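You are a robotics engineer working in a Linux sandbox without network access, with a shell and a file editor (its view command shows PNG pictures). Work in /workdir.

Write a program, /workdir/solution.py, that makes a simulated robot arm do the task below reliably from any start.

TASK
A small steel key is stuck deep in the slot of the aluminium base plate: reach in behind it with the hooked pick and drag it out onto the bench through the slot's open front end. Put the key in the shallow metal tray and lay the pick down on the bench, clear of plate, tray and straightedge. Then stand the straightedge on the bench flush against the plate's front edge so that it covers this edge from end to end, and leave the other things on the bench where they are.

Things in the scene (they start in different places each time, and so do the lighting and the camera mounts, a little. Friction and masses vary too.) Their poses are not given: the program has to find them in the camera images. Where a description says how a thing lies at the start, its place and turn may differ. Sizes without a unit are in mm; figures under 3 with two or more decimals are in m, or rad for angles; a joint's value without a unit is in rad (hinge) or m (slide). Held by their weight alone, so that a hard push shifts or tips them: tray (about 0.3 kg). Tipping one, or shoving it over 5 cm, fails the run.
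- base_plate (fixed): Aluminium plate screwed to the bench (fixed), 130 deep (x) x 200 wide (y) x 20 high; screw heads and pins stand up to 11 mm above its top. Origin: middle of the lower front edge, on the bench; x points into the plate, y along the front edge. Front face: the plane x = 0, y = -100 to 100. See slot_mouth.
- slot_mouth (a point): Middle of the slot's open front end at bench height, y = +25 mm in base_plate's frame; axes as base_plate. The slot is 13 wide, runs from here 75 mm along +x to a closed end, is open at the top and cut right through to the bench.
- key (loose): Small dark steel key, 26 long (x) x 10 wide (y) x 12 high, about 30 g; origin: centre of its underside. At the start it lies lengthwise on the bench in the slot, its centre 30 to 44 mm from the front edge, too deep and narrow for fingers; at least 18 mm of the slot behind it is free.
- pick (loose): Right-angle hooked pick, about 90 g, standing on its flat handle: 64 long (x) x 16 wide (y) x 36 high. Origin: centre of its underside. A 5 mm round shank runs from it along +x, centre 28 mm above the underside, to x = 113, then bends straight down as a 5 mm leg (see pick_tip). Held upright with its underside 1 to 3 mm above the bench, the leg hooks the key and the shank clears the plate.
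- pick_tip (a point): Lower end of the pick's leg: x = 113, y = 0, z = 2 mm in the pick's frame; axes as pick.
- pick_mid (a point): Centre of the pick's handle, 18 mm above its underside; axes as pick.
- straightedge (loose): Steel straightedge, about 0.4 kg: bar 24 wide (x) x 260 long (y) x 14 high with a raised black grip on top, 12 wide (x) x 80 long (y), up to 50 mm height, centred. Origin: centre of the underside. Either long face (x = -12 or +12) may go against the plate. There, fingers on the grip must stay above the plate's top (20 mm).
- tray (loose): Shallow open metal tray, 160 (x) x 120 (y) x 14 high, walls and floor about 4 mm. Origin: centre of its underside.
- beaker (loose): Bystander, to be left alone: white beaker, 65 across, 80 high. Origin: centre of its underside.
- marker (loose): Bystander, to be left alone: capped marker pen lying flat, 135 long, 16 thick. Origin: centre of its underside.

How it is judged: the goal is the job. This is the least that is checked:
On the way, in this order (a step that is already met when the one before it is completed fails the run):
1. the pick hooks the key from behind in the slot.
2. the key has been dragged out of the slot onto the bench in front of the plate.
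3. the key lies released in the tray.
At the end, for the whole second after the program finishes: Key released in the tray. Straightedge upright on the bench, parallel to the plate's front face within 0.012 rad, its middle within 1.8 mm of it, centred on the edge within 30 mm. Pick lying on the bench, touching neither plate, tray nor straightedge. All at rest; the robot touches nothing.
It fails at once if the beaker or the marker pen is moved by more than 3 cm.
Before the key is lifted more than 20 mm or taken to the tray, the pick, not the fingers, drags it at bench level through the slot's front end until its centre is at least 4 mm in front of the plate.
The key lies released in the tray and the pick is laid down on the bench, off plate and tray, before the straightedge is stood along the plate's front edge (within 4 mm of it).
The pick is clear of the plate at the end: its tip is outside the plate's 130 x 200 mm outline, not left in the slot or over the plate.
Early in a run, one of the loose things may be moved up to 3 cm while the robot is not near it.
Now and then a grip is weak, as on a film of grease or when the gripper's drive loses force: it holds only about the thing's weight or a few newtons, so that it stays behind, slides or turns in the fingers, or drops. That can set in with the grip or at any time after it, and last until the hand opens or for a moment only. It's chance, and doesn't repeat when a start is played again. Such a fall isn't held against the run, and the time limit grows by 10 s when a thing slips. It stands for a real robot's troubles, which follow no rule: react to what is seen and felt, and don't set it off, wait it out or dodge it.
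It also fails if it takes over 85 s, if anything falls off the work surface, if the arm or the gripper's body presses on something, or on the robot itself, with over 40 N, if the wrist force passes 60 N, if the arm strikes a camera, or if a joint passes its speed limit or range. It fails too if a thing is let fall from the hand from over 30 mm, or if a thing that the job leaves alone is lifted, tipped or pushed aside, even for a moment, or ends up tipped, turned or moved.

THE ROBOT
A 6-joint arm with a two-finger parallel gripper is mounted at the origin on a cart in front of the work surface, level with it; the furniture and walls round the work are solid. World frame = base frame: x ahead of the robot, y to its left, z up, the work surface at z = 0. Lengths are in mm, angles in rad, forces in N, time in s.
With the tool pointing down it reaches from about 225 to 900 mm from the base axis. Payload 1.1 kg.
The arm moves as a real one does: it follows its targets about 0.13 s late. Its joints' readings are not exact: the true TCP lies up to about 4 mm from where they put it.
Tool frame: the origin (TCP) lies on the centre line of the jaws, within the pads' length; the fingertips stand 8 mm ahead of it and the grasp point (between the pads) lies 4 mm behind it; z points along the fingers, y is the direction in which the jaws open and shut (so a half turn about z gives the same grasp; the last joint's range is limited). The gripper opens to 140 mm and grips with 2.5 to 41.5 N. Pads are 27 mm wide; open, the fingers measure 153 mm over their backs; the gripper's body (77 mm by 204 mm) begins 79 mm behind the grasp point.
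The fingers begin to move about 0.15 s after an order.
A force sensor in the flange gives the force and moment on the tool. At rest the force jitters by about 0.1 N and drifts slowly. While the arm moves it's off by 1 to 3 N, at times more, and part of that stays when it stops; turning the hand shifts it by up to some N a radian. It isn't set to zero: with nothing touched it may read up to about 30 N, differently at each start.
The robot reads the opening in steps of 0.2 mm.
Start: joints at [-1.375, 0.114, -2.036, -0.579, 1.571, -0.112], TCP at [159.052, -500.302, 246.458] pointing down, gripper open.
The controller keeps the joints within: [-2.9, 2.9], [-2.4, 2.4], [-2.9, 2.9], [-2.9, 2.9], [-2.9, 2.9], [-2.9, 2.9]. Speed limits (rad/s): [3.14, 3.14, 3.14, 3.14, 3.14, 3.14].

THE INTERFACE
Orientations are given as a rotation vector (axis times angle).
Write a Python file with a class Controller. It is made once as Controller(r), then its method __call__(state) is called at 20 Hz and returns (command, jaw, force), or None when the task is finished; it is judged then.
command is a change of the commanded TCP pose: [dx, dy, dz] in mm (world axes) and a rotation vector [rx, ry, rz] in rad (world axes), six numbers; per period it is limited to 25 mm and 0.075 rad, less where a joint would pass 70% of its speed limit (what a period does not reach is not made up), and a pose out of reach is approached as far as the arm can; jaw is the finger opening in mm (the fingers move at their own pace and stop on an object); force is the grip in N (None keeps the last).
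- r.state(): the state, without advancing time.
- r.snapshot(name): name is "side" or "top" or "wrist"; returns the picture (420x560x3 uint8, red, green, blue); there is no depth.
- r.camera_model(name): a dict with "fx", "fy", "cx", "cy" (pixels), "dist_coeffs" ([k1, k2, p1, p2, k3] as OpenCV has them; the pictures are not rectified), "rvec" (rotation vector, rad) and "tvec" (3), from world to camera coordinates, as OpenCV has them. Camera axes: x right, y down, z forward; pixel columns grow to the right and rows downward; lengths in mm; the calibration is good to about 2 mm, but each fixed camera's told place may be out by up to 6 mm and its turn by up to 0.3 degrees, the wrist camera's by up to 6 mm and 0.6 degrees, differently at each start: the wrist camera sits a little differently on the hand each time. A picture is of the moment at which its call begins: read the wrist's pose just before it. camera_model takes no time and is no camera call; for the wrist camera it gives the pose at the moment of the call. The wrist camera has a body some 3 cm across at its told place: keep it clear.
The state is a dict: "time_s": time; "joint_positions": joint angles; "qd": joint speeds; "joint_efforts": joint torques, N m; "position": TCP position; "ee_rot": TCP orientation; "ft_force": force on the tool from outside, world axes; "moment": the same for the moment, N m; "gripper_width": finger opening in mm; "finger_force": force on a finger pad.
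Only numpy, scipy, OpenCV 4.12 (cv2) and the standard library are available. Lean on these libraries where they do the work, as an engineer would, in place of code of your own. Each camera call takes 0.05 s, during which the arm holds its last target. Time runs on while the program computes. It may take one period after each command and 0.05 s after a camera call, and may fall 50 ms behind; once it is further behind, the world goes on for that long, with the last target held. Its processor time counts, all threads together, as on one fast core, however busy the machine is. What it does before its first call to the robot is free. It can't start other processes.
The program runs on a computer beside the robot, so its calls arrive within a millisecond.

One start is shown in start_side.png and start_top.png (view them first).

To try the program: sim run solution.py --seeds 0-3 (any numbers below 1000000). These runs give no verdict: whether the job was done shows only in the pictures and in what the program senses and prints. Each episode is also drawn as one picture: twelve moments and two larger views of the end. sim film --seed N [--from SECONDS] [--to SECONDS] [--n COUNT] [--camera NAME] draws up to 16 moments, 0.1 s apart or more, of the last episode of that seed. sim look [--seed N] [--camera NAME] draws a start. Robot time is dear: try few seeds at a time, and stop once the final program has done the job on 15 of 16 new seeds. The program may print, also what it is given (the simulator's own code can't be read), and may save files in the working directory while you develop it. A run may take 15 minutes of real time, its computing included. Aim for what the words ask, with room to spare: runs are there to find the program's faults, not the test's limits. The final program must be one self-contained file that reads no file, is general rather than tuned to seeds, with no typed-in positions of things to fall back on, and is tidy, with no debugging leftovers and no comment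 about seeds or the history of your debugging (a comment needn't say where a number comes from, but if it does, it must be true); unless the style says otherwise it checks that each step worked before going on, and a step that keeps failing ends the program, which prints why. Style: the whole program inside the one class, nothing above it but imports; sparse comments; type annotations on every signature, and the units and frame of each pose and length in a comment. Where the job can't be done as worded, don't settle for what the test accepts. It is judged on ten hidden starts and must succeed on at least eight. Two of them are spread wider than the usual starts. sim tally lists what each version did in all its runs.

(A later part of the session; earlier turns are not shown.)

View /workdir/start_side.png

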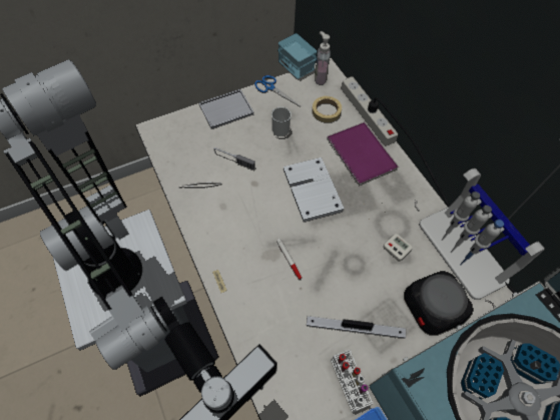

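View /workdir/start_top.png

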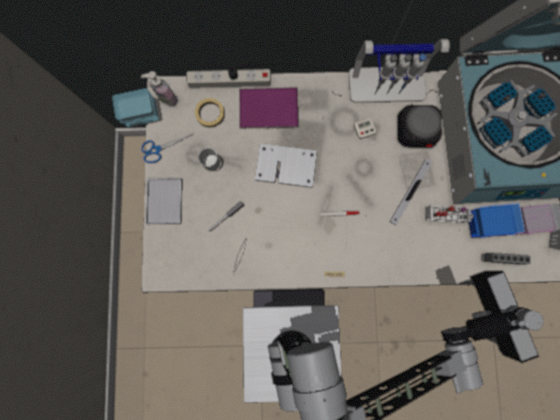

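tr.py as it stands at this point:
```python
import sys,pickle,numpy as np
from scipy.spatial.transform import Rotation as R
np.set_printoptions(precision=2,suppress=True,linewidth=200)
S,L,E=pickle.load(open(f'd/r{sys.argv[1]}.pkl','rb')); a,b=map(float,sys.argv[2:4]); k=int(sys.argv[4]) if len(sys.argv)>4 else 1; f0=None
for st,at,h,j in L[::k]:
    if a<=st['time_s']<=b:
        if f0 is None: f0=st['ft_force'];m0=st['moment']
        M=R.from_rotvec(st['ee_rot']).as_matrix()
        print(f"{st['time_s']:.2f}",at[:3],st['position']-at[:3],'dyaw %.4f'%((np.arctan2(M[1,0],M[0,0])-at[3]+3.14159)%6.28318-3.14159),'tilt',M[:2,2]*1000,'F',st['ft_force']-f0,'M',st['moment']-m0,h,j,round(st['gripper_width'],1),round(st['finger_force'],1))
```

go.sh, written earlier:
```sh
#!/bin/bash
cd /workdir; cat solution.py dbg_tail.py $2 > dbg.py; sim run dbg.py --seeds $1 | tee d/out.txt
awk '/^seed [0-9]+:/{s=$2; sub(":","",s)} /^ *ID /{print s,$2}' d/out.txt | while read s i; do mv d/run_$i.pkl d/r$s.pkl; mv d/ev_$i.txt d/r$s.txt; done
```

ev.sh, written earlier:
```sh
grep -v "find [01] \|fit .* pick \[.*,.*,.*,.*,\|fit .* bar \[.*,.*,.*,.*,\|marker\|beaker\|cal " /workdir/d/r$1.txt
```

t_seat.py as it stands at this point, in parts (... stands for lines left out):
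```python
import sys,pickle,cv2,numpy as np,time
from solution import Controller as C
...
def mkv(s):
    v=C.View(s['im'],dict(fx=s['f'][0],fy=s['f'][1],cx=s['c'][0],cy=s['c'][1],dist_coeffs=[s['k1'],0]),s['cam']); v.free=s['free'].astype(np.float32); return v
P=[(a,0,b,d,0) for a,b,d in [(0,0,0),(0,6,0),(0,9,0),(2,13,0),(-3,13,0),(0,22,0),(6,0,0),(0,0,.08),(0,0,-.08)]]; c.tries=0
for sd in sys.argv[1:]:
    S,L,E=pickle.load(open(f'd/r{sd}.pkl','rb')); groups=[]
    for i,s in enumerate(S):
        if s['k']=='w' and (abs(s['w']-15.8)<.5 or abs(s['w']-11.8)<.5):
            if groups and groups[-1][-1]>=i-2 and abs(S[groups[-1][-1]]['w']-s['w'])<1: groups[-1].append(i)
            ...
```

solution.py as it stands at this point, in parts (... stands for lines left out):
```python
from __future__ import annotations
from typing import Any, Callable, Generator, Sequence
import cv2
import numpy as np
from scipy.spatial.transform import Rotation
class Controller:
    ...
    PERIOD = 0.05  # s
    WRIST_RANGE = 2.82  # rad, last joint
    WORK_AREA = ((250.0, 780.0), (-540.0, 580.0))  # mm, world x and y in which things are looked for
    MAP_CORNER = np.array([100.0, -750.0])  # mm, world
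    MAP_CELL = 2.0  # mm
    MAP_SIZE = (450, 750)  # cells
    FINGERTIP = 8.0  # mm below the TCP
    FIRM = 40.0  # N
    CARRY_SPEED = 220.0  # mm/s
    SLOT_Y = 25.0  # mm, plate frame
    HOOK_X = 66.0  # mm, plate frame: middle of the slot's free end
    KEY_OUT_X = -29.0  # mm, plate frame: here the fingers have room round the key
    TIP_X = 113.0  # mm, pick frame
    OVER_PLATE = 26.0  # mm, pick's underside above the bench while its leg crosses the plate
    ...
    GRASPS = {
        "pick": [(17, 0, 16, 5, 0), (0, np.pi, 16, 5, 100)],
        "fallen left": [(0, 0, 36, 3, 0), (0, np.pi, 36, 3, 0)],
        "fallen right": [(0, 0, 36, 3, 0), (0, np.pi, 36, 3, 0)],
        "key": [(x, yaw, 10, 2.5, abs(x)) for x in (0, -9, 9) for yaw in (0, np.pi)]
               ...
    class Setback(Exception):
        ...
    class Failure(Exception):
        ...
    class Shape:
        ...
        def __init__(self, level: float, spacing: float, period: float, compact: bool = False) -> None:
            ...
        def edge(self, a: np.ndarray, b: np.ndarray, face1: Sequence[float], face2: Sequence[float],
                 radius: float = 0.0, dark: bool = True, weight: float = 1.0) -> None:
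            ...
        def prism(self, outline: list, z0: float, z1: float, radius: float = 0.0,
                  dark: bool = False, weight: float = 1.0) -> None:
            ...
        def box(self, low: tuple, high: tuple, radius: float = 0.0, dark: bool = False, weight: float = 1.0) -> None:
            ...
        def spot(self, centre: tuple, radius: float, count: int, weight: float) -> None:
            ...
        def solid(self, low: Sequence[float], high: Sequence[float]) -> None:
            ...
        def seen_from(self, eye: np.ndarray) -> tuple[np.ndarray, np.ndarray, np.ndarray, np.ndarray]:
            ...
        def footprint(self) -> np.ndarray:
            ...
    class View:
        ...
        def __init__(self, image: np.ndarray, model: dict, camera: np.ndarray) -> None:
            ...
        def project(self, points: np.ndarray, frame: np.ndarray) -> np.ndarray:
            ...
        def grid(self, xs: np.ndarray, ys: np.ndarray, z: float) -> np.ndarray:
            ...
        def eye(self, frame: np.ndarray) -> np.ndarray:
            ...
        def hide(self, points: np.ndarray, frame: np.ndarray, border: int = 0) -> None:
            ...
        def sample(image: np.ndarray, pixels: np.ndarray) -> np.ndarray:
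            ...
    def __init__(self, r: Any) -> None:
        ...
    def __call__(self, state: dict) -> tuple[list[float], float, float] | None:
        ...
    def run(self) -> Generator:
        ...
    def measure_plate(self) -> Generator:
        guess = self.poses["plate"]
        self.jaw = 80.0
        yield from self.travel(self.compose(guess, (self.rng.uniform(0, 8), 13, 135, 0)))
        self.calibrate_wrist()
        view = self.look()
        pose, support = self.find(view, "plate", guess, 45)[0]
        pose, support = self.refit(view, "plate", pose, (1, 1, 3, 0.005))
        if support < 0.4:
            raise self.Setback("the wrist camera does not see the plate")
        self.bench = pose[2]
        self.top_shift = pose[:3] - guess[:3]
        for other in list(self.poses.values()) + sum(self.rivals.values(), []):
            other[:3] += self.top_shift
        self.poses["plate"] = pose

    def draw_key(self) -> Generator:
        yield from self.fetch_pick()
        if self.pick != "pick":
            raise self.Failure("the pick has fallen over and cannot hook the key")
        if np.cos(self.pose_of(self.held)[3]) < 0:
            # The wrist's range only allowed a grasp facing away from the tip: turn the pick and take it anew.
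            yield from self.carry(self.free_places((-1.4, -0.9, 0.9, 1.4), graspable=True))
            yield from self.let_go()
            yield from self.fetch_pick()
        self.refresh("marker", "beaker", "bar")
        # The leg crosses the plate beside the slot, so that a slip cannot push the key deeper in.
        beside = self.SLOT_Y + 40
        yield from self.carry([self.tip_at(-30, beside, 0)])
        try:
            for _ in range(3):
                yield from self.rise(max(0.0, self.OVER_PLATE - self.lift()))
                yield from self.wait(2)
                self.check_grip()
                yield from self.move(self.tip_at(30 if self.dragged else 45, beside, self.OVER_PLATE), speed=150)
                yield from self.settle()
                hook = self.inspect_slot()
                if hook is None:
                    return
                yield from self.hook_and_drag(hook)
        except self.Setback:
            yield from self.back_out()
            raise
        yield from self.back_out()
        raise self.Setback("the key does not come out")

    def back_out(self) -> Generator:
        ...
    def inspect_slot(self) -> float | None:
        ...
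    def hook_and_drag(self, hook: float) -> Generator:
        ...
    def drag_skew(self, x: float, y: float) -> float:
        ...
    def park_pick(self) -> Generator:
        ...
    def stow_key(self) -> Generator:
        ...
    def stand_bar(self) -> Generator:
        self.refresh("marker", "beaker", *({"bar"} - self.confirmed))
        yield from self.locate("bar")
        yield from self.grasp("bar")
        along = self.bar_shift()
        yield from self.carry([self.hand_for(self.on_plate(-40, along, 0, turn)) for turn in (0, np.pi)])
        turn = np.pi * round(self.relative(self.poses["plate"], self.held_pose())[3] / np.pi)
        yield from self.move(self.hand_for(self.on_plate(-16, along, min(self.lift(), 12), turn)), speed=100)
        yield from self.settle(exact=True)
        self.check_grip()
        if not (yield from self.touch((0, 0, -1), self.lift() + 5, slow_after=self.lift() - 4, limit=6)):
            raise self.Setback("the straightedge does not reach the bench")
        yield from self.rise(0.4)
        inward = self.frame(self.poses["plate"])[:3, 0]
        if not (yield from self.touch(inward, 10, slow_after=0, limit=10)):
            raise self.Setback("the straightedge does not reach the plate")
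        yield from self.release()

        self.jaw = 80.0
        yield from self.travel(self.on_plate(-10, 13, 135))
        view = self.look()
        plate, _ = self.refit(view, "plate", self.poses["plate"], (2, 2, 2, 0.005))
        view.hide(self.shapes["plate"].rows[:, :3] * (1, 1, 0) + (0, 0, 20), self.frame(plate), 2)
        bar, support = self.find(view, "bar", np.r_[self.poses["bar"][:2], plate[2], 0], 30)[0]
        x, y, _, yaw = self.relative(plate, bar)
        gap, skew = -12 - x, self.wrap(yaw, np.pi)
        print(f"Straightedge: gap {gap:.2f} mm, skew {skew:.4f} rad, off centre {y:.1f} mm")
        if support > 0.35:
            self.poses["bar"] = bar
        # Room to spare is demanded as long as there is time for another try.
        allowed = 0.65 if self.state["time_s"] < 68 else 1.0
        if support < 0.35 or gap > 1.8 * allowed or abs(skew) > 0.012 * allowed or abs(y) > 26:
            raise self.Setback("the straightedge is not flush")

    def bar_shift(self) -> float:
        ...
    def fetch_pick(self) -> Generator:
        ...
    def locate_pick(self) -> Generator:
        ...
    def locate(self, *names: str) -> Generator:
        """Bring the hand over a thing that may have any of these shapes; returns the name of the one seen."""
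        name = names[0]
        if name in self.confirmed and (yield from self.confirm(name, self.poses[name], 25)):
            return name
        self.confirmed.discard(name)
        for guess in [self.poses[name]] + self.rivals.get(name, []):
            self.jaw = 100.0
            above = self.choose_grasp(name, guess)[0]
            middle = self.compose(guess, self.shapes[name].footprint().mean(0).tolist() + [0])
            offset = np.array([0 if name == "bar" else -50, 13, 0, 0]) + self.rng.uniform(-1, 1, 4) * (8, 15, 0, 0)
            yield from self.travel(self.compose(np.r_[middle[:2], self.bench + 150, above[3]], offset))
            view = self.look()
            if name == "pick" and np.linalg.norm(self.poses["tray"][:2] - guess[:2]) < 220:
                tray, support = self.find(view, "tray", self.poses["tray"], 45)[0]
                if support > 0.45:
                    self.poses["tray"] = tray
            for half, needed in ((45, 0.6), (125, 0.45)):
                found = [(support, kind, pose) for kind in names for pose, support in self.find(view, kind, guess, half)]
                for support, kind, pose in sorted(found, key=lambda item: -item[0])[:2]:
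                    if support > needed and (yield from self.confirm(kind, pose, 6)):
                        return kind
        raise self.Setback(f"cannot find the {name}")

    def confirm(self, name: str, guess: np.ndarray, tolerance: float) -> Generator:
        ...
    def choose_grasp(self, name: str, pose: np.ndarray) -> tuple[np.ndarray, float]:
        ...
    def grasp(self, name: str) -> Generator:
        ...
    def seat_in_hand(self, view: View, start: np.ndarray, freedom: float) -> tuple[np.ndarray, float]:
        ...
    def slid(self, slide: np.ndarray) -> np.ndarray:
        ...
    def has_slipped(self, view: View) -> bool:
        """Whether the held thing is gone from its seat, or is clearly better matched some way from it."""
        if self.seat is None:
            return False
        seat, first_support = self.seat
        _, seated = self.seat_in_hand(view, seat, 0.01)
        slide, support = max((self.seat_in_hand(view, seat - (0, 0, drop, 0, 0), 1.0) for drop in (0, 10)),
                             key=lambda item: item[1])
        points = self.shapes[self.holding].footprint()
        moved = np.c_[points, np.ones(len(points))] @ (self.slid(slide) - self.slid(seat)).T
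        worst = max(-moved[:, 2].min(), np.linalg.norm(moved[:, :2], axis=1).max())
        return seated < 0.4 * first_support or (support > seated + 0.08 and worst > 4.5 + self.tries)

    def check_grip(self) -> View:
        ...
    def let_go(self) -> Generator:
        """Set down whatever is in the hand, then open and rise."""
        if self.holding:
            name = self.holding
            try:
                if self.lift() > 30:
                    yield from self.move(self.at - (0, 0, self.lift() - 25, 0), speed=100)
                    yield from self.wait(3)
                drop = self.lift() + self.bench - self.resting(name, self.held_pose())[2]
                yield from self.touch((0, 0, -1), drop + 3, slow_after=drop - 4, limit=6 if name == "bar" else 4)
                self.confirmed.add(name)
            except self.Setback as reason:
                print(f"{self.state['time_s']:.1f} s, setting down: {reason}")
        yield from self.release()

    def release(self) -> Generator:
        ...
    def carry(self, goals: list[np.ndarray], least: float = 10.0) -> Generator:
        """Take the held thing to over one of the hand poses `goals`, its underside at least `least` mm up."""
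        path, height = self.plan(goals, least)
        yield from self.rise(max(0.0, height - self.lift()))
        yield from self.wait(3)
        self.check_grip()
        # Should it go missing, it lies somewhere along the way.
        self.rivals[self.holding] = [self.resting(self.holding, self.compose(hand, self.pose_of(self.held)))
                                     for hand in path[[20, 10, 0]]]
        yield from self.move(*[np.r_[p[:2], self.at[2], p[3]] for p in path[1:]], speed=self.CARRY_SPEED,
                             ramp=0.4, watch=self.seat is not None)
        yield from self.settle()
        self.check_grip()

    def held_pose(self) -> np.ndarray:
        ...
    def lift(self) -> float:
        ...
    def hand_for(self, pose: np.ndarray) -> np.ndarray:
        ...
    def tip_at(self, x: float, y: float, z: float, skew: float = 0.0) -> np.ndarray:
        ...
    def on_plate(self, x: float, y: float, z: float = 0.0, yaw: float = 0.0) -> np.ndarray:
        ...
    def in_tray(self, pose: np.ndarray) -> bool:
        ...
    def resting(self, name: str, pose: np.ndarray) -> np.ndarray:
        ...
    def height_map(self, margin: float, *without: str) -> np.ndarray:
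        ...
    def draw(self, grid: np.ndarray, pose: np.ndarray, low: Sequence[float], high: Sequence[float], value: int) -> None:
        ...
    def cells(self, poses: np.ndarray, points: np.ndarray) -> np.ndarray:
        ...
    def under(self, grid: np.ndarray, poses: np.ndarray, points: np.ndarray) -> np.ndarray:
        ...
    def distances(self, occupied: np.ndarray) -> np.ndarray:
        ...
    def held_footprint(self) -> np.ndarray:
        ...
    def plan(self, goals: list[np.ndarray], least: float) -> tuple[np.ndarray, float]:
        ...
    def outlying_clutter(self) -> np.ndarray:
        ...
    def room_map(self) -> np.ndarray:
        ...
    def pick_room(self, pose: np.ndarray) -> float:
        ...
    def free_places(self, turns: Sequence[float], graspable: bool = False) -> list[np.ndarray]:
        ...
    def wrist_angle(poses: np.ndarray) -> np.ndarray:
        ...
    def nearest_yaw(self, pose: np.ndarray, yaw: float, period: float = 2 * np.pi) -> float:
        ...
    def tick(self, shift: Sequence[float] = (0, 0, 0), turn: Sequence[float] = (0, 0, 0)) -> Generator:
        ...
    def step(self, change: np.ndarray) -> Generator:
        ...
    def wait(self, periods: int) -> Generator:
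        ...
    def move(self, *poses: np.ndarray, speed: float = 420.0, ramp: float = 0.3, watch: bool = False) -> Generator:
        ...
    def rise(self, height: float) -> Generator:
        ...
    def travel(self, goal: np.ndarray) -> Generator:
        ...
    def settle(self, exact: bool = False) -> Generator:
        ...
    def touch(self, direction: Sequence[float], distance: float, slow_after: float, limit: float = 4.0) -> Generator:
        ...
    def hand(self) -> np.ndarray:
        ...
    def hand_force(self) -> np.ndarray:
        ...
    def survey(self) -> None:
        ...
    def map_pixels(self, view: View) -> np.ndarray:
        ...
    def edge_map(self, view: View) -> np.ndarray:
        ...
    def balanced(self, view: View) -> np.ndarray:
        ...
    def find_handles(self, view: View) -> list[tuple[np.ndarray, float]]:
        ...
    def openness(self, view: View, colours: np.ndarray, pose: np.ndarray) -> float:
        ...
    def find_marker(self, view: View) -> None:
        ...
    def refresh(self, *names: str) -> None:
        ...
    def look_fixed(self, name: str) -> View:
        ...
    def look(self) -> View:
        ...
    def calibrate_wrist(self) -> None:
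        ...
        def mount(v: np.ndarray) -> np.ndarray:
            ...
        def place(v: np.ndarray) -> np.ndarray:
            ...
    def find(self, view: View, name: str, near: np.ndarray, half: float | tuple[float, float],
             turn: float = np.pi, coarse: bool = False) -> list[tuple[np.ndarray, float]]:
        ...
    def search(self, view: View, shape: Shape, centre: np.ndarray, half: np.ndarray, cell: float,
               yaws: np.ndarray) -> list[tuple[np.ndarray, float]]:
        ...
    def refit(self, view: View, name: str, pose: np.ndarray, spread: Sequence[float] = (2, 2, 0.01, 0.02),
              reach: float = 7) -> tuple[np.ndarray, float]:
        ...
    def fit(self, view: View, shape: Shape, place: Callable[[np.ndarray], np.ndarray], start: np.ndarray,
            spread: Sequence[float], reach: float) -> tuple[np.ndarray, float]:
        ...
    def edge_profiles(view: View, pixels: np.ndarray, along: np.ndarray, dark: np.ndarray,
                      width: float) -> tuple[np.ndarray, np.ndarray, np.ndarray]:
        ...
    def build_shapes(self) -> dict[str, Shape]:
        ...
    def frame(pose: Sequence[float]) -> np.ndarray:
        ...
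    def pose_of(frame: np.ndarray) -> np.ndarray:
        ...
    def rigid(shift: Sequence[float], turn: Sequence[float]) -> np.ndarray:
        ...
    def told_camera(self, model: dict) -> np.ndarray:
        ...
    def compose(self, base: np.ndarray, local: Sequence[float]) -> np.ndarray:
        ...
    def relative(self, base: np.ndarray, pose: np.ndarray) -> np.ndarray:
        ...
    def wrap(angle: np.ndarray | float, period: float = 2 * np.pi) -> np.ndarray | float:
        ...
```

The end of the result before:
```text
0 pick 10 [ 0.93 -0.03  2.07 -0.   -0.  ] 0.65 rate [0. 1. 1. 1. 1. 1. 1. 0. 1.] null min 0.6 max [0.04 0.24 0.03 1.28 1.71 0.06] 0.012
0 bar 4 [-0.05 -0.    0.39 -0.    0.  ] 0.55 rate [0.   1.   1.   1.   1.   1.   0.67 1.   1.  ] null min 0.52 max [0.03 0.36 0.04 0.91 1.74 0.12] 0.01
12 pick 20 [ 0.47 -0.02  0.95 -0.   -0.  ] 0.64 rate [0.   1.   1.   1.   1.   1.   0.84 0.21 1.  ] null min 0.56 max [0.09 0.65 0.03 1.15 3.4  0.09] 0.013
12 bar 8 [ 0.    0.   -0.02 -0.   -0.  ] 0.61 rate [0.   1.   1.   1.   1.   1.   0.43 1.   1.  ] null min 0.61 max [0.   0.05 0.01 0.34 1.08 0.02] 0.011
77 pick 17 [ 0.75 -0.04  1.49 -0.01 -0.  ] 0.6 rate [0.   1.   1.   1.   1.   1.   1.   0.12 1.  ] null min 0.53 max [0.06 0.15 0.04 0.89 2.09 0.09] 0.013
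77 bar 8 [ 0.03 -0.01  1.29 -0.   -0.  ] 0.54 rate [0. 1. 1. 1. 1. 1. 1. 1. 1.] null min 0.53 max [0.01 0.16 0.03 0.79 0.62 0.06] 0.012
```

```bash
cd /workdir; python3 - <<'E'
s=open('solution.py').read()
def rep(a,b,n=1):
    global s
    assert s.count(a)>=1,a
    s=s.replace(a,b)
rep('''            for _ in range(3):
                yield from self.rise(max(0.0, self.OVER''','''            for drags_left in (2, 1, 0):
                yield from self.rise(max(0.0, self.OVER''')
rep('''                    return
                yield from self.hook_and_drag(hook)
''','''                    return
                if not drags_left:
                    raise self.Setback("the key does not come out")
                yield from self.hook_and_drag(hook)
''')
rep('''            raise
        yield from self.back_out()
        raise self.Setback("the key does not come out")
''','''            raise
''')
open('solution.py','w').write(s)
s=open('t_seat.py').read()
s=s.replace("groups[-1][-1]>=i-2 and","groups[-1][-1]>=i-2 and s.get('holding',1) and")
open('t_seat.py','w').write(s)
E
OMP_NUM_THREADS=1 python3 t_seat.py 49; ./go.sh 49 x.py; sh ev.sh 49
```

```text
49 pick 3 [ 0.88 -0.02  2.05 -0.   -0.  ] 0.6 rate [0.  1.  1.  1.  1.  1.  1.  0.5 1. ] null min 0.66 max [0.05 0.25 0.03 1.14 2.5  0.08] 0.014
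49 pick 3 [ 0.37  0.    0.82 -0.    0.  ] 0.56 rate [0. 1. 1. 1. 1. 1. 1. 0. 0.] null min 0.6 max [0.13 0.86 0.01 0.27 3.73 0.03] 0.014
49 pick 3 [ 0.83  0.01  2.05 -0.01  0.  ] 0.63 rate [0. 1. 1. 1. 1. 1. 1. 1. 1.] null min 0.68 max [0.06 0.24 0.01 1.11 2.8  0.  ] 0.012
49 pick 3 [ 0.9   0.01  2.01 -0.01  0.  ] 0.61 rate [0. 1. 1. 1. 1. 1. 1. 1. 1.] null min 0.66 max [0.08 0.24 0.01 1.16 3.16 0.  ] 0.013
49 pick 3 [ 0.28  0.    0.71 -0.    0.  ] 0.55 rate [0. 1. 1. 1. 1. 1. 1. 0. 0.] null min 0.6 max [0.13 0.77 0.   0.22 3.17 0.02] 0.013
seed 49: ran (67.18 s, 4.28 s of it while the program computed)
  peaks (forces smoothed over 0.04 s; joint_speed as a share of its limit): {'wrist_N': 15.86, 'joint_speed': 0.55}
  printed:
    21.2 s, draw_key: the pick has slipped in the fingers
    Straightedge: gap 0.93 mm, skew 0.0035 rad, off centre -1.4 mm
    Done at 65.6 s
    ID 1788125
seed 49 drawn, picture: /workdir/pics/film_13_49.png
1 run
  4.2 find 2 plate [561.141, 18.16, -0.001, 0.055] 0.605 / 0.272
  4.2 fit 2 plate [561.214, 18.107, -1.103, 0.055] 0.665
  5.6 find 3 tray [384.537, 383.057, -1.102, -0.133] 0.51 / 0.268
  5.6 find 3 pick [514.249, 296.99, -1.102, -2.561] 0.587 / 0.386
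  5.6 find 3 pick [514.255, 296.993, -1.102, -2.561] 0.587 / 0.385
  7.5 fit 4 pick [513.1, 296.167, -1.102, -2.563] 0.732
  7.5 find 4 pick [513.087, 296.161, -1.102, -2.563] 0.732 / 0
  9.5 touch None False moved 2.953 lift  z 10.987
 10.0 fit 5 pick [513.109, 296.153, -1.102, -2.564] 0.0
 10.0 held pick [1.123, -0.004, -12.054, -3.142] 15.826 39.991
 10.0 plan pick [513.1, 296.167, 11.898, 0.579] [523.24, 301.142, 11.898, 1.053] [513.1, 312.167, 11.898, 1.479] 10.0
 10.4    seat 6 False [0.0, 0.0, 0.0, 0.0, 0.0] first 0.0 seated 0.0 gain 0.0
 10.9    seat 7 False [0.0, 0.0, 0.0, 0.0, 0.0] first 0.0 seated 0.0 gain 0.0
 11.3    seat 8 False [0.0, 0.0, 0.0, 0.0, 0.0] first 0.0 seated 0.0 gain 0.0
 11.9    seat 9 False [0.0, 0.0, 0.0, 0.0, 0.0] first 0.0 seated 0.0 gain 0.0
 12.9 touch pick True moved 9.196 lift 0.806 z 10.928
 16.6 fit 10 pick [512.924, 316.194, -1.103, -1.663] 0.742
 16.6 find 10 pick [512.923, 316.226, -1.103, -1.659] 0.713 / 0.388
 18.6 touch None False moved 2.956 lift  z 11.359
 19.2 fit 11 pick [512.551, 315.952, -1.102, -1.662] 0.536
 19.2 held pick [-16.002, 0.164, -12.426, 0.0] 15.826 39.999
 19.2 find 12 bar [499.219, -289.55, -1.103, 0.179] 0.382 / 0
 19.2 plan pick [511.351, 299.267, 11.897, -1.663] [461.601, 182.849, 11.6, -0.861] [430.872, 75.921, 11.323, 0.054] 13.8
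 19.8    seat 13 False [0.318, -0.001, -1.512, -0.033, -0.0] first 0.595 seated 0.667 gain 0.057
 20.3    seat 14 False [0.327, -0.003, -1.551, -0.034, -0.0] first 0.595 seated 0.667 gain 0.055
 20.7    seat 15 False [0.304, -0.006, -1.542, -0.033, -0.0] first 0.595 seated 0.675 gain 0.05
 20.8 INJECT
 20.9 INJECT
 20.9 INJECT
 21.0 INJECT
 21.2    seat 16 True [-0.908, -0.017, -13.667, 0.001, -0.0] first 0.595 seated 0.099 gain 0.442
 21.2    seat 17 True [-1.187, -0.014, -14.927, -0.006, -0.0] first 0.595 seated 0.182 gain 0.42
 21.6 touch pick True moved -0.069 lift 13.78 z 24.768
 22.8 fit 18 pick [416.783, 113.326, -1.102, -0.255] 0.733
 22.8 find 18 pick [416.764, 113.323, -1.102, -0.255] 0.735 / 0.534
 24.8 touch None False moved 3.011 lift  z 12.039
 25.3 fit 19 pick [416.571, 113.289, -1.102, -0.251] 0.559
 25.3 held pick [-16.615, 0.153, -13.11, 0.003] 15.826 39.996
 25.3 find 20 bar [499.313, -289.54, -1.103, 0.184] 0.379 / 0
 25.3 plan pick [433.214, 109.035, 11.898, -0.255] [434.072, 88.587, 11.955, -0.102] [431.485, 75.918, 12.008, 0.051] 10.0
 26.0    seat 21 False [0.917, -0.019, 0.249, -0.032, -0.0] first 0.583 seated 0.57 gain 0.057
 26.4    seat 22 False [0.447, -0.015, -0.723, -0.028, -0.0] first 0.583 seated 0.592 gain 0.023
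 26.9    seat 23 False [0.543, -0.015, -0.519, -0.029, -0.0] first 0.583 seated 0.609 gain 0.04
 27.3    seat 24 False [0.443, -0.009, -0.67, -0.027, -0.0] first 0.583 seated 0.6 gain 0.033
 28.4    seat 25 False [0.342, -0.013, -0.482, -0.021, -0.0] first 0.583 seated 0.622 gain 0.031
 28.4 fit 25 plate [561.97, 17.717, -1.103, 0.055] 0.449
 29.5    seat 26 False [0.164, -0.025, -0.25, -0.009, -0.001] first 0.583 seated 0.557 gain 0.012
 31.5 touch pick True moved 26.144 lift -0.15 z 11.986
 31.5    seat 27 False [0.668, -0.017, -0.382, -0.03, -0.001] first 0.583 seated 0.579 gain 0.075
 33.6    seat 28 False [0.64, -0.007, -0.638, -0.035, -0.0] first 0.583 seated 0.595 gain 0.07
 34.4    seat 29 False [0.543, -0.008, -0.448, -0.028, -0.0] first 0.583 seated 0.611 gain 0.049
 35.3    seat 30 False [0.465, -0.013, -0.759, -0.029, -0.0] first 0.583 seated 0.603 gain 0.031
 35.3 fit 30 plate [562.241, 17.689, -1.102, 0.055] 0.465
 35.3 find 30 key [532.276, 40.252, -1.103, 0.045] 0.883 / 0.306
 35.3 plan pick [492.119, 78.76, 38.008, 0.052] [466.811, 167.304, 38.008, -0.032] [476.119, 206.76, 38.008, 0.052] 23.97
 35.6    seat 31 False [0.369, -0.013, -0.625, -0.024, -0.0] first 0.583 seated 0.595 gain 0.044
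 36.0    seat 32 False [0.473, -0.01, -0.877, -0.031, -0.0] first 0.583 seated 0.626 gain 0.025
 36.5    seat 33 False [0.581, -0.01, -0.832, -0.034, -0.0] first 0.583 seated 0.576 gain 0.056
 37.0    seat 34 False [0.738, -0.021, -0.515, -0.036, -0.0] first 0.583 seated 0.591 gain 0.048
 39.0 touch pick True moved 26.058 lift -0.07 z 11.99
 40.3 fit 35 pick [459.808, 205.865, -1.102, 0.057] 0.753
 40.3 find 35 pick [459.792, 205.866, -1.102, 0.057] 0.752 / 0.223
 41.4 fit 36 key [531.719, 40.871, -1.103, 0.051] 0.864
 41.4 find 36 key [531.71, 40.865, -1.103, 0.028] 0.772 / 0.192
 43.2 touch None False moved 2.65 lift  z 9.024
 43.7 held key [0.674, -0.002, -10.233, 0.0] 9.65 40.0
 43.7 find 38 tray [385.158, 380.46, -1.102, -0.14] 0.411 / 0
 43.7 plan key [531.719, 40.871, 9.397, 0.051] [382.544, 178.986, 3.967, 0.226] [359.757, 386.366, -1.102, -0.133] 26.467
 47.1 find 41 tray [385.517, 383.123, -1.102, -0.135] 0.516 / 0.347
 49.2 touch key True moved 22.346 lift 4.098 z 12.981
 50.5 fit 42 key [365.895, 385.851, 2.897, -0.132] 0.894
 50.5 find 42 key [365.901, 385.854, 2.897, -0.11] 0.847 / 0.13
 50.5 find 43 bar [498.997, -289.263, -1.103, 0.175] 0.362 / 0
 53.3 find 44 bar [500.075, -290.346, -1.102, 0.2] 0.657 / 0.469
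 54.1 fit 45 bar [500.339, -291.034, -1.102, 0.198] 0.712
 54.1 find 45 bar [500.337, -291.031, -1.102, 0.198] 0.714 / 0
 56.0 touch None False moved 2.882 lift  z 32.623
 56.5 fit 46 bar [500.181, -290.384, -1.102, 0.196] 0.554
 56.5 held bar [-1.062, 0.225, -33.716, 1.57] 11.773 39.996
 56.5 plan bar [500.337, -291.031, 32.898, -1.373] [527.106, -109.92, 32.751, -1.587] [522.137, 14.405, 32.614, -1.515] 14.8
 57.0    seat 47 False [0.157, -0.004, 0.223, -0.008, -0.0] first 0.558 seated 0.55 gain -0.006
 57.5    seat 48 False [0.149, -0.004, 0.088, -0.008, -0.0] first 0.558 seated 0.571 gain -0.01
 57.9    seat 49 False [0.138, -0.003, 0.485, -0.007, -0.0] first 0.558 seated 0.519 gain 0.004
 58.4    seat 50 False [0.139, -0.002, 0.78, -0.004, -0.0] first 0.558 seated 0.554 gain 0.004
 58.8    seat 51 False [0.123, -0.003, -0.22, -0.011, -0.0] first 0.558 seated 0.548 gain 0.005
 59.2    seat 52 False [0.143, -0.002, -0.261, -0.011, -0.0] first 0.558 seated 0.531 gain 0.005
 60.2    seat 53 False [0.089, -0.006, 0.094, -0.01, -0.0] first 0.558 seated 0.544 gain 0.009
 61.6 touch bar True moved 11.676 lift 0.29 z 32.637
 62.6 touch bar True moved 3.38 lift 0.69 z 32.68
 65.6 fit 56 plate [561.104, 18.107, -1.392, 0.054] 0.616
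 65.6 find 56 bar [548.271, 15.979, -1.392, 0.057] 0.607 / 0.42
```

```bash
cd /workdir; cat > seam2.py <<'E'
import sys,pickle,cv2,numpy as np
from solution import Controller as C
np.set_printoptions(precision=3,suppress=True)
c=C.__new__(C); c.shapes=c.build_shapes(); c.rng=np.random.default_rng(0)
S,L,E=pickle.load(open(f'd/r{sys.argv[1]}.pkl','rb')); F0=S[-1]['marks'][0][1];B0=S[-1]['marks'][1][1]; row=[]
for s in S[-4:]:
    v=C.View(s['im'],dict(fx=s['f'][0],fy=s['f'][1],cx=s['c'][0],cy=s['c'][1],dist_coeffs=[s['k1'],0]),s['cam']); v.free=s['free'].astype(np.float32)
    p,q=c.refit(v,'plate',c.pose_of(F0),(2,2,1,.005)); b,q2=c.refit(v,'bar',c.pose_of(B0),(3,3,1,.005),12); print(p,q,b,q2,c.relative(p,b),c.pose_of(s['hand']),v.eye(c.frame(p)))
    k=7; X,Y=np.meshgrid(28-np.arange(60*k)/k,-20-np.arange(120*k)/k,indexing='ij')
    o=cv2.remap(cv2.convertScaleAbs(s['im'][...,::-1],alpha=1.4),v.project(np.dstack([X,Y,X*0+14]),c.frame(p)).astype(np.float32),None,cv2.INTER_CUBIC)
    for x in (0,-12,-24): o[(28-x)*k,::4]=(0,0,255)
    row.append(o)
cv2.imwrite('m2.png',np.vstack([np.hstack(row[:2]),np.hstack(row[2:])]))
E
python3 seam2.py 49; python3 tr.py 49 62 63.3
```

View /workdir/m2.png

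```text
[562.405  19.309  -0.597   0.051] 0.4472992556491131 [546.582  17.69   -0.734   0.058] 0.384983999479768 [-15.885  -0.817  -0.136   0.007] [546.065  15.738  44.313  -1.516] [-27.932 -71.834 211.398]
[562.394  19.244  -0.327   0.05 ] 0.4145143796225247 [549.869  16.339  -1.023   0.052] 0.5660273617781891 [-12.655  -2.275  -0.696   0.002] [549.943  15.815  32.68   -1.516] [-23.518 -71.813 199.564]
[562.334  19.209  -0.345   0.051] 0.431953347833245 [549.606  16.687  -0.52    0.054] 0.6979949459151007 [-12.84   -1.872  -0.175   0.003] [551.117  15.971  34.298  -1.514] [-23.449 -71.687 201.114]
[561.099  18.106  -1.406   0.054] 0.6154287832239262 [548.956  15.906   1.315   0.056] 0.7516010743147646 [-12.243  -1.547   2.721   0.003] [551.477  29.935 133.58    0.054] [ 60.19    0.456 301.413]
62.03 [549.3   15.91  33.3 ] [-1.05 -0.04  0.19] dyaw 0.0004 tilt [-0.08 -0.06] F [0. 0. 0.] M [0. 0. 0.] bar 0.0 11.8 40.0
62.08 [549.7   15.93  33.3 ] [-0.83 -0.05  0.41] dyaw 0.0003 tilt [ 0.47 -0.12] F [-0.4   0.25 -0.11] M [-0.  0. -0.] bar 0.0 11.8 40.0
62.13 [550.09  15.95  33.3 ] [-0.73 -0.06  0.46] dyaw 0.0002 tilt [ 0.62 -0.13] F [-0.53  0.15  0.33] M [ 0.01  0.09 -0.04] bar 0.0 11.8 40.0
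62.18 [550.49  15.97  33.3 ] [-0.96 -0.06  0.28] dyaw -0.0003 tilt [-0.1  -0.16] F [-1.56  0.07  0.68] M [-0.07  0.3  -0.14] bar 0.0 11.8 40.0
62.23 [550.89  16.    33.3 ] [-1.26 -0.09  0.05] dyaw -0.0005 tilt [-0.88 -0.23] F [-2.13 -0.14  0.83] M [-0.09  0.45 -0.19] bar 0.0 11.8 40.0
62.28 [551.29  16.02  33.3 ] [-1.51 -0.11 -0.13] dyaw -0.0008 tilt [-1.52 -0.26] F [-3.22  0.45  1.2 ] M [-0.11  0.66 -0.27] bar 0.0 11.8 40.0
62.33 [551.69  16.04  33.3 ] [-1.82 -0.15 -0.33] dyaw -0.0010 tilt [-2.28 -0.37] F [-5.02 -0.25  3.22] M [-0.13  1.16 -0.34] bar 0.0 11.8 40.0
62.38 [552.09  16.06  33.3 ] [-2.17 -0.21 -0.48] dyaw -0.0010 tilt [-3.05 -0.43] F [-7.55 -0.76  5.52] M [-0.11  1.64 -0.35] bar 0.0 11.8 40.0
62.43 [552.49  16.09  33.3 ] [-2.54 -0.26 -0.57] dyaw -0.0010 tilt [-3.76 -0.46] F [-8.68 -1.05  7.61] M [-0.09  2.01 -0.35] bar 0.0 11.8 40.0
62.48 [552.89  16.11  33.3 ] [-2.89 -0.3  -0.62] dyaw -0.0012 tilt [-4.39 -0.46] F [-10.91  -1.39  10.4 ] M [-0.06  2.5  -0.34] bar 0.0 11.8 40.0
62.53 [549.53  15.92  33.3 ] [ 0.52 -0.1  -0.63] dyaw -0.0013 tilt [-4.81 -0.4 ] F [-11.61  -0.9   12.  ] M [-0.01  2.72 -0.37] bar 0.0 11.8 40.1
62.58 [549.53  15.92  33.3 ] [ 0.47 -0.11 -0.64] dyaw -0.0014 tilt [-4.73 -0.39] F [-8.04 -1.15  9.6 ] M [-0.06  1.93 -0.36] bar 0.0 11.8 40.0
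62.63 [549.53  15.92  33.3 ] [ 0.41 -0.11 -0.62] dyaw -0.0014 tilt [-3.82 -0.44] F [-3.28 -1.49  2.13] M [-0.13  0.79 -0.35] bar 0.0 11.8 40.0
62.73 [549.53  15.92  33.3 ] [ 0.31 -0.08 -0.62] dyaw -0.0012 tilt [-2.57 -0.49] F [-1.87 -0.98 -0.31] M [-0.08  0.45 -0.3 ] None 25 11.8 40.0
62.78 [549.53  15.92  33.3 ] [ 0.27 -0.08 -0.61] dyaw -0.0009 tilt [-2.17 -0.5 ] F [-1.65 -1.23 -0.09] M [-0.08  0.42 -0.29] None 25 11.8 40.0
62.83 [549.53  15.92  33.3 ] [ 0.24 -0.06 -0.6 ] dyaw -0.0007 tilt [-1.87 -0.46] F [-1.71 -1.09 -0.01] M [-0.11  0.43 -0.3 ] None 25 11.8 40.0
62.88 [549.53  15.92  33.3 ] [1.09 0.07 0.11] dyaw 0.0008 tilt [1.52 0.07] F [ 0.06 -0.91  3.6 ] M [-0.03 -0.   -0.01] None 25 16.6 0.0
62.93 [549.53  15.92  33.3 ] [1.43 0.06 0.62] dyaw 0.0008 tilt [ 3.07 -0.04] F [ 0.38 -0.24  3.11] M [-0.02  0.01 -0.01] None 25 22.0 0.0
62.98 [549.53  15.92  33.3 ] [1.54 0.05 0.88] dyaw 0.0008 tilt [ 3.55 -0.06] F [ 0.3  -0.1   3.03] M [-0.01  0.02 -0.01] None 25 23.9 0.0
63.03 [549.53  15.92  33.3 ] [1.58 0.05 0.99] dyaw 0.0008 tilt [ 3.75 -0.08] F [ 0.11 -0.21  3.09] M [-0.    0.01 -0.01] None 25 24.7 0.0
63.13 [549.53  15.92  33.3 ] [1.6  0.06 1.03] dyaw 0.0008 tilt [ 3.81 -0.08] F [ 0.29 -0.3   3.18] M [-0.    0.01 -0.01] None 37.704 24.9 0.0
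63.18 [549.53  15.92  33.3 ] [1.58 0.05 1.01] dyaw 0.0008 tilt [ 3.77 -0.08] F [ 0.35 -0.03  3.12] M [-0.01  0.01 -0.01] None 37.704 24.9 0.0
63.23 [549.53  15.92  33.3 ] [1.58 0.05 1.01] dyaw 0.0008 tilt [ 3.76 -0.08] F [0.31 0.09 3.28] M [ 0.    0.01 -0.  ] None 37.704 25.1 0.0
63.28 [549.53  15.92  33.3 ] [1.47 0.06 0.94] dyaw 0.0008 tilt [ 3.32 -0.04] F [0.21 0.18 3.13] M [-0.01  0.01 -0.  ] None 37.704 29.7 0.0
```

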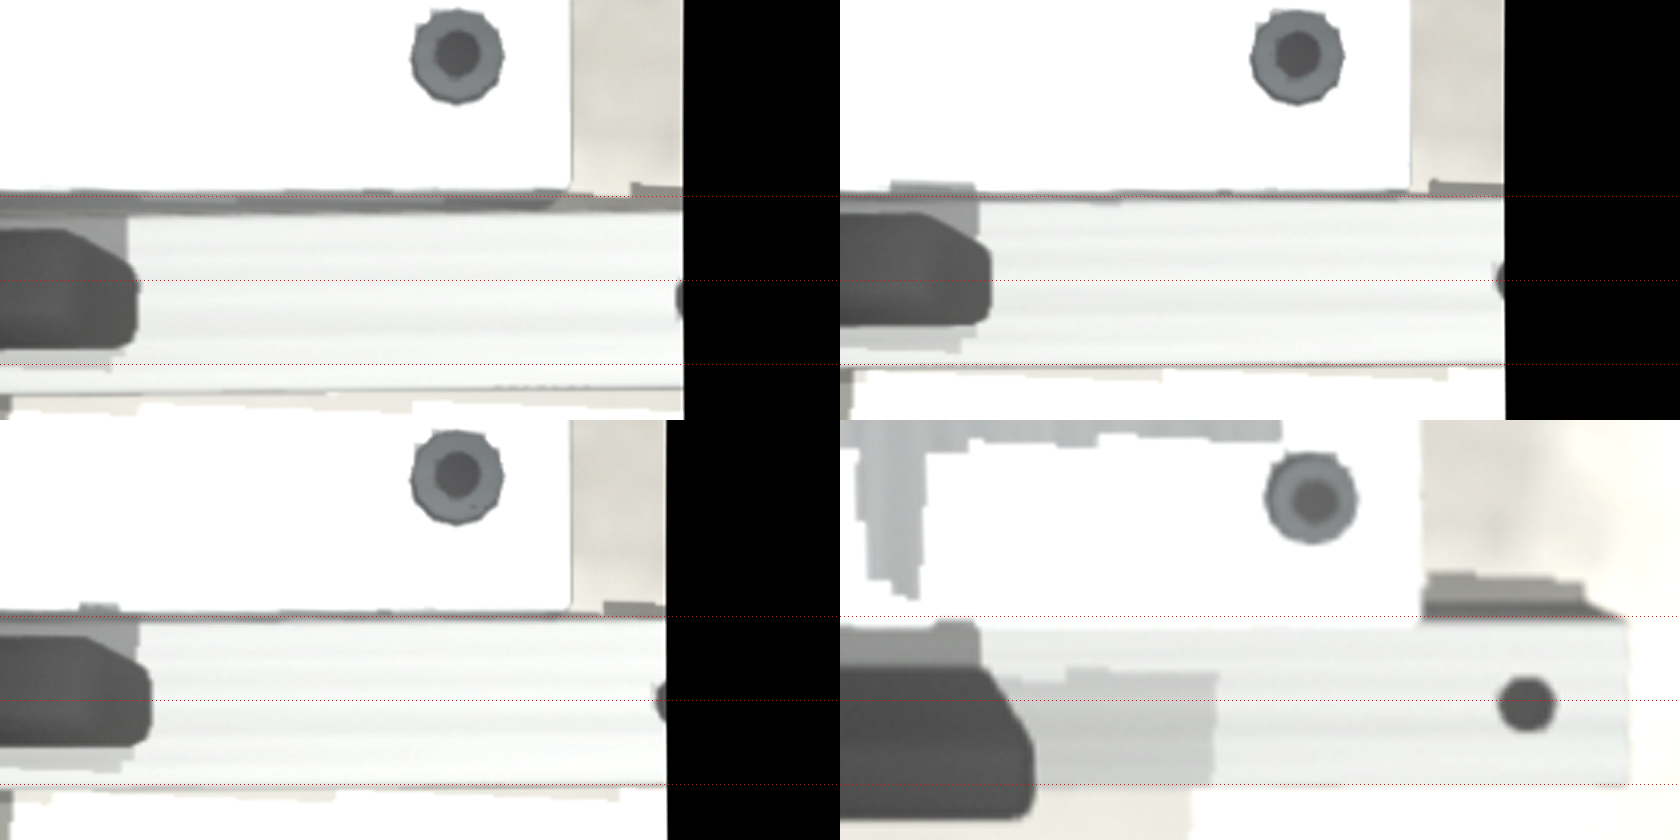

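```bash
cd /workdir; python3 - <<'E'
s=open('solution.py').read()
def rep(a,b,n=1):
    global s
    assert s.count(a)>=1,a
    s=s.replace(a,b)
def between(a,b,new):
    global s
    i=s.index(a); j=s.index(b,i); s=s[:i]+new+s[j:]
between('        yield from self.rise(0.4)','        self.jaw = 80.0\n        yield from self.travel(self.on_plate(-10','''        yield from self.rise(0.8)
        yield from self.press_flush()
        yield from self.release()
        yield from self.check_bar()

    def press_flush(self) -> Generator:
        """Push the straightedge against the plate and turn the hand until it bears evenly."""
        inward = self.frame(self.poses["plate"])[:3, 0]
        unloaded = self.state["moment"][2]
        if not (yield from self.touch(inward, 10, slow_after=0, limit=5)):
            raise self.Setback("the straightedge does not reach the plate")
        for push in [0.5] * 4 + [0.0] * 10 + [-0.5] * 3:
            turn = np.clip(0.0025 * (self.state["moment"][2] - unloaded), -0.0012, 0.0012)
            yield from self.step(np.r_[push * inward, turn])
        yield from self.step(np.array([0, 0, -0.6, 0]))
        yield from self.wait(2)

    def check_bar(self) -> Generator:
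''')
rep("allowed = 0.65 if","allowed = 0.72 if")
rep('''            try:
                if self.lift() > 30:''','''            try:
                yield from self.settle()
                if self.lift() > 30:''')
rep("support > seated + 0.08 and","support > seated + 0.1 and")
rep("((45, 0.6), (125, 0.45))","((45, 0.55), (125, 0.42))")
open('solution.py','w').write(s)
E
(cat t_slip.py; echo "PLAN={('key',1):(2.0,5),('bar',1):(1.5,4)}") > x.py; ./go.sh 9 x.py; sh ev.sh 9 | grep -v "seat.*False"; (cat t_slip.py; echo "PLAN={('pick',1):(0.1,14),('key',1):(0.0,16)}") > x.py; ./go.sh 20 x.py;  sh ev.sh 20 | grep -v "seat.*False"
```

```text
seed 9: ran (76.58 s, 4.12 s of it while the program computed)
  peaks (forces smoothed over 0.04 s; joint_speed as a share of its limit): {'wrist_N': 14.38, 'joint_speed': 0.44}
  printed:
    10.2 s, draw_key: the pick has slipped in the fingers
    38.2 s, stow_key: the key has dropped from the fingers
    43.3 s, stow_key: the key has dropped from the fingers
    61.5 s, stand_bar: the bar has dropped from the fingers
    Straightedge: gap 0.84 mm, skew 0.0009 rad, off centre -0.3 mm
    Done at 75.0 s
    ID 1810328
seed 9 drawn, picture: /workdir/pics/film_14_9.png
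1 run
  4.0 find 2 plate [588.375, 4.195, -0.001, 0.118] 0.618 / 0.257
  4.0 fit 2 plate [588.426, 4.241, -0.899, 0.117] 0.664
  6.0 find 3 pick [446.799, 248.089, -0.899, 1.678] 0.767 / 0.551
  6.9 fit 4 pick [446.429, 248.206, -0.899, 1.68] 0.764
  6.9 find 4 pick [446.43, 248.213, -0.899, 1.68] 0.766 / 0
  8.8 touch None False moved 2.939 lift  z 11.56
  9.4 fit 5 pick [445.874, 247.545, -0.899, 1.685] 0.614
  9.4 held pick [-17.623, 0.126, -12.445, 0.004] 16.019 2.261
  9.4 find 6 bar [541.787, -218.68, -0.899, -1.027] 0.548 / 0
  9.4 plan pick [444.58, 265.112, 12.101, 1.68] [455.333, 153.61, 11.814, 0.835] [456.324, 53.92, 11.546, 0.113] 17.97
 10.1    seat 7 True [0.978, -0.048, -17.11, -0.028, -0.001] first 0.607 seated 0.122 gain 0.559
 10.2    seat 8 True [1.054, -0.045, -17.447, -0.031, -0.001] first 0.607 seated 0.12 gain 0.55
 12.2 touch pick False moved 21.358 lift -3.0 z 8.035
 13.5 fit 9 pick [446.287, 248.128, -0.899, 1.686] 0.762
 13.5 find 9 pick [446.288, 248.15, -0.899, 1.687] 0.756 / 0.223
 15.4 touch None False moved 2.974 lift  z 12.207
 15.9 fit 10 pick [446.37, 247.56, -0.899, 1.691] 0.624
 15.9 held pick [-17.546, 0.133, -13.07, 0.004] 15.826 39.996
 15.9 find 11 bar [541.578, -218.88, -0.899, -1.027] 0.547 / 0
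 15.9 plan pick [444.33, 265.015, 12.101, 1.686] [456.431, 156.04, 12.137, 0.865] [456.249, 53.902, 12.171, 0.113] 17.97
 20.1 fit 18 plate [588.642, 4.048, -0.899, 0.117] 0.467
 23.2 touch pick True moved 26.054 lift -0.067 z 12.144
 27.0 fit 23 plate [588.721, 4.021, -0.899, 0.117] 0.499
 27.0 find 23 key [558.199, 29.815, -0.899, -0.221] 0.779 / 0.345
 27.0 plan pick [516.048, 60.726, 38.171, 0.113] [388.86, 23.087, 38.171, 0.112] [372.048, 12.726, 38.171, 0.113] 23.97
 30.9 touch pick True moved 26.131 lift -0.152 z 12.098
 32.2 fit 28 pick [355.278, 10.744, -0.899, 0.123] 0.714
 32.2 find 28 pick [355.259, 10.677, -0.899, 0.118] 0.699 / 0.353
 33.4 fit 29 key [557.793, 30.741, -0.899, -0.213] 0.827
 33.4 find 29 key [557.788, 30.758, -0.899, -0.241] 0.716 / 0.157
 35.1 touch None False moved 2.668 lift  z 9.32
 35.7 held key [0.328, 0.0, -10.329, -0.0] 9.65 40.0
 35.7 find 31 tray [498.372, 447.019, -0.899, 0.067] 0.515 / 0
 35.7 plan key [557.793, 30.741, 9.601, -0.213] [524.365, 183.752, 4.17, -0.228] [473.431, 445.114, -0.899, 0.069] 26.467
 37.7 INJECT
 37.8 INJECT
 37.8 INJECT
 37.9 INJECT
 37.9 INJECT
 39.3 find 33 key [527.232, 389.587, -0.899, 0.087] 0.266 / 0.254
 39.3 find 33 key [503.195, 292.278, -0.899, -0.108] 0.831 / 0.309
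 40.4 fit 34 key [502.32, 293.207, -0.899, -0.115] 0.758
 40.4 find 34 key [502.288, 293.214, -0.899, -0.093] 0.719 / 0
 42.2 touch None False moved 2.623 lift  z 9.225
 42.8 held key [0.675, 0.003, -10.102, -0.0] 10.036 0.854
 42.8 find 36 tray [498.184, 446.739, -0.899, 0.062] 0.367 / 0
 42.8 plan key [502.32, 293.207, 9.601, -0.115] [503.752, 320.747, 4.17, 0.176] [473.431, 445.114, -0.899, 0.069] 24.0
 44.5 find 37 key [502.371, 292.906, -0.899, -0.115] 0.51 / 0.158
 44.5 find 37 key [502.371, 292.906, -0.899, -0.115] 0.51 / 0.306
 45.5 fit 38 key [502.102, 293.292, -0.899, -0.115] 0.823
 45.5 find 38 key [502.103, 293.303, -0.899, -0.087] 0.756 / 0
 47.2 touch None False moved 2.607 lift  z 9.172
 47.8 held key [0.113, 0.005, -10.038, -0.0] 9.65 39.999
 47.8 find 40 tray [498.401, 446.725, -0.899, 0.063] 0.359 / 0
 47.8 plan key [502.102, 293.292, 9.601, -0.115] [496.163, 337.636, 4.17, -0.018] [473.431, 445.114, -0.899, 0.069] 24.0
 49.9 find 43 tray [497.867, 452.358, -0.899, 0.077] 0.529 / 0.317
 52.1 touch key True moved 19.418 lift 4.579 z 13.107
 53.4 fit 44 key [478.15, 451.256, 3.101, 0.072] 0.723
 53.4 find 44 key [478.127, 451.245, 3.101, 0.042] 0.635 / 0.116
 53.4 find 45 bar [541.681, -218.666, -0.899, -1.027] 0.545 / 0
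 56.2 find 46 bar [542.301, -219.452, -0.899, -1.023] 0.742 / 0.511
 57.0 fit 47 bar [543.021, -218.725, -0.899, -1.014] 0.683
 57.0 find 47 bar [543.077, -218.98, -0.899, -1.021] 0.678 / 0
 59.0 touch None False moved 2.872 lift  z 32.565
 59.5 fit 48 bar [541.598, -219.288, -0.899, -1.008] 0.54
 59.5 held bar [-1.468, 0.203, -33.445, -1.565] 11.773 39.983
 59.5 plan bar [543.021, -218.725, 33.101, 0.557] [489.286, -97.917, 32.814, 0.992] [549.034, 0.821, 32.546, 1.683] 26.8
 61.1 INJECT
 61.2 INJECT
 61.2 INJECT
 61.3 INJECT
 61.9 find 52 bar [489.19, -88.163, -0.899, -0.53] 0.314 / 0.059
 63.1 find 53 bar [489.266, -90.536, -0.899, -0.53] 0.711 / 0.496
 64.0 fit 54 bar [489.582, -89.207, -0.899, -0.53] 0.69
 64.0 find 54 bar [489.555, -89.245, -0.899, -0.531] 0.689 / 0
 65.9 touch None False moved 2.952 lift  z 32.837
 66.4 fit 55 bar [488.68, -90.141, -0.898, -0.53] 0.541
 66.4 held bar [-2.14, 0.076, -33.705, -1.571] 11.773 39.991
 66.4 plan bar [489.582, -89.207, 33.101, 1.04] [520.223, -42.303, 32.949, 1.375] [548.821, 1.474, 32.807, 1.688] 14.8
 70.6 touch bar True moved 11.522 lift 0.46 z 32.783
 71.5 touch bar True moved 3.465 lift 1.26 z 33.689
 75.0 fit 61 plate [588.383, 4.349, -1.102, 0.116] 0.635
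 75.0 find 61 bar [575.661, 2.586, -1.102, 0.117] 0.637 / 0.372
seed 20: ran (65.38 s, 3.38 s of it while the program computed)
  peaks (forces smoothed over 0.04 s; joint_speed as a share of its limit): {'wrist_N': 28.78, 'joint_speed': 0.45}
  printed:
    10.9 s, draw_key: the pick has slipped in the fingers
    37.1 s, stow_key: the key has dropped from the fingers
    Straightedge: gap 0.54 mm, skew 0.0014 rad, off centre -1.2 mm
    Done at 63.9 s
    ID 1790706
seed 20 drawn, picture: /workdir/pics/film_15_20.png
1 run
  4.3 find 2 plate [599.363, 29.689, -0.0, 0.013] 0.664 / 0.261
  4.3 fit 2 plate [599.4, 29.786, -0.479, 0.013] 0.674
  6.8 find 3 pick [529.157, 96.069, -0.479, 2.292] 0.789 / 0.263
  7.7 fit 4 pick [528.985, 95.859, -0.479, 2.293] 0.776
  7.7 find 4 pick [528.981, 95.859, -0.479, 2.293] 0.776 / 0
  9.6 touch None False moved 2.945 lift  z 11.941
 10.2 fit 5 pick [528.566, 95.266, -0.479, 2.297] 0.578
 10.2 held pick [-17.392, 0.106, -12.373, 0.004] 15.826 39.989
 10.2 find 6 bar [514.141, -322.999, -0.479, -0.098] 0.451 / 0
 10.2 plan pick [517.744, 108.612, 12.521, 2.293] [482.127, 98.229, 12.196, 1.367] [472.941, 92.94, 11.894, 0.01] 13.8
 10.5 INJECT
 10.5 INJECT
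 10.6 INJECT
 10.6 INJECT
 10.7 INJECT
 10.7 INJECT
 10.8 INJECT
 10.8    seat 7 True [1.026, -0.054, -13.775, -0.011, -0.001] first 0.602 seated 0.08 gain 0.553
 10.9    seat 8 True [0.952, -0.05, -13.652, -0.005, -0.001] first 0.602 seated 0.07 gain 0.581
 10.9 INJECT
 11.0 INJECT
 11.0 INJECT
 11.1 INJECT
 11.1 INJECT
 11.2 INJECT
 11.2 INJECT
 11.6 touch pick True moved 4.748 lift 8.992 z 20.797
 12.9 fit 9 pick [529.048, 95.985, -0.479, 2.296] 0.754
 12.9 find 9 pick [529.04, 95.996, -0.479, 2.296] 0.752 / 0.22
 14.8 touch None False moved 2.949 lift  z 12.722
 15.3 fit 10 pick [529.159, 96.018, -0.479, 2.299] 0.585
 15.3 held pick [-17.641, 0.151, -13.174, 0.002] 15.826 39.994
 15.3 find 11 bar [514.181, -322.949, -0.479, -0.097] 0.45 / 0
 15.3 plan pick [517.766, 108.702, 12.521, 2.296] [486.558, 90.886, 12.611, 1.097] [473.19, 92.924, 12.694, 0.011] 13.8
 20.0 fit 20 plate [599.874, 29.285, -0.479, 0.014] 0.397
 23.2 touch pick True moved 26.095 lift -0.101 z 12.653
 26.9 fit 25 plate [599.912, 28.998, -0.479, 0.014] 0.429
 26.9 find 25 key [571.31, 56.163, -0.479, -0.148] 0.951 / 0.286
 26.9 plan pick [533.641, 93.201, 38.694, 0.011] [449.971, 147.92, 38.694, -0.628] [389.641, 189.201, 38.694, -0.489] 23.97
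 31.0 touch pick True moved 26.083 lift -0.107 z 12.662
 32.2 fit 31 pick [374.318, 197.581, -0.479, -0.483] 0.76
 32.2 find 31 pick [374.315, 197.578, -0.479, -0.483] 0.76 / 0.587
 33.5 fit 32 key [570.904, 56.839, -0.479, -0.147] 0.922
 33.5 find 32 key [570.905, 56.826, -0.479, -0.128] 0.868 / 0.292
 35.2 touch None False moved 2.595 lift  z 9.493
 35.8 held key [0.401, -0.0, -10.063, 0.0] 9.65 39.999
 35.8 find 34 tray [473.695, 305.996, -0.479, -0.122] 0.213 / 0.038
 35.8 plan key [570.904, 56.839, 10.021, -0.147] [513.18, 134.035, 4.59, -0.115] [468.891, 318.965, -0.479, -0.12] 26.467
 36.0 INJECT
 36.1 INJECT
 36.1 INJECT
 36.2 INJECT
 36.2 INJECT
 36.3 INJECT
 36.3 INJECT
 36.4 INJECT
 36.4 INJECT
 36.5 INJECT
 36.6 INJECT
 36.6 INJECT
 36.7 INJECT
 36.7 INJECT
 36.8 INJECT
 36.8 INJECT
 38.2 find 36 key [571.247, 54.37, -0.479, -0.15] 0.968 / 0.337
 39.2 fit 37 key [570.459, 54.804, -0.479, -0.156] 0.967
 39.2 find 37 key [570.43, 54.797, -0.479, -0.183] 0.919 / 0.305
 41.0 touch None False moved 2.654 lift  z 9.057
 41.5 held key [1.282, -0.001, -9.651, 0.0] 9.65 40.0
 41.5 find 39 tray [470.753, 305.959, -0.479, -0.133] 0.216 / 0.034
 41.5 plan key [570.459, 54.804, 10.021, -0.156] [534.286, 119.424, 4.59, -0.308] [468.891, 318.965, -0.479, -0.12] 26.467
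 44.2 find 42 tray [470.199, 298.727, -0.48, -0.12] 0.435 / 0.29
 46.7 touch key True moved 21.796 lift 4.671 z 13.084
 48.0 fit 43 key [450.671, 301.905, 3.521, -0.119] 0.963
 48.0 find 43 key [450.673, 301.907, 3.521, -0.101] 0.894 / 0.28
 48.0 find 44 bar [514.324, -322.827, -0.479, -0.098] 0.461 / 0
 50.7 find 45 bar [514.382, -321.901, -0.479, -0.089] 0.707 / 0.537
 51.6 fit 46 bar [514.429, -322.783, -0.479, -0.089] 0.7
 51.6 find 46 bar [514.426, -322.787, -0.479, -0.089] 0.698 / 0
 53.5 touch None False moved 2.865 lift  z 33.263
 54.0 fit 47 bar [514.508, -322.331, -0.479, -0.091] 0.517
 54.0 held bar [-0.577, 0.176, -33.721, 1.569] 11.773 39.992
 54.0 plan bar [514.429, -322.783, 33.521, -1.66] [537.87, -141.41, 33.376, -1.606] [559.749, 27.872, 33.241, -1.555] 14.8
 59.3 touch bar True moved 11.688 lift 0.295 z 33.253
 60.3 touch bar True moved 3.697 lift 1.095 z 33.601
 63.9 fit 56 plate [599.326, 29.72, -0.832, 0.014] 0.556
 63.9 find 56 bar [586.806, 28.313, -0.832, 0.015] 0.594 / 0.348
```

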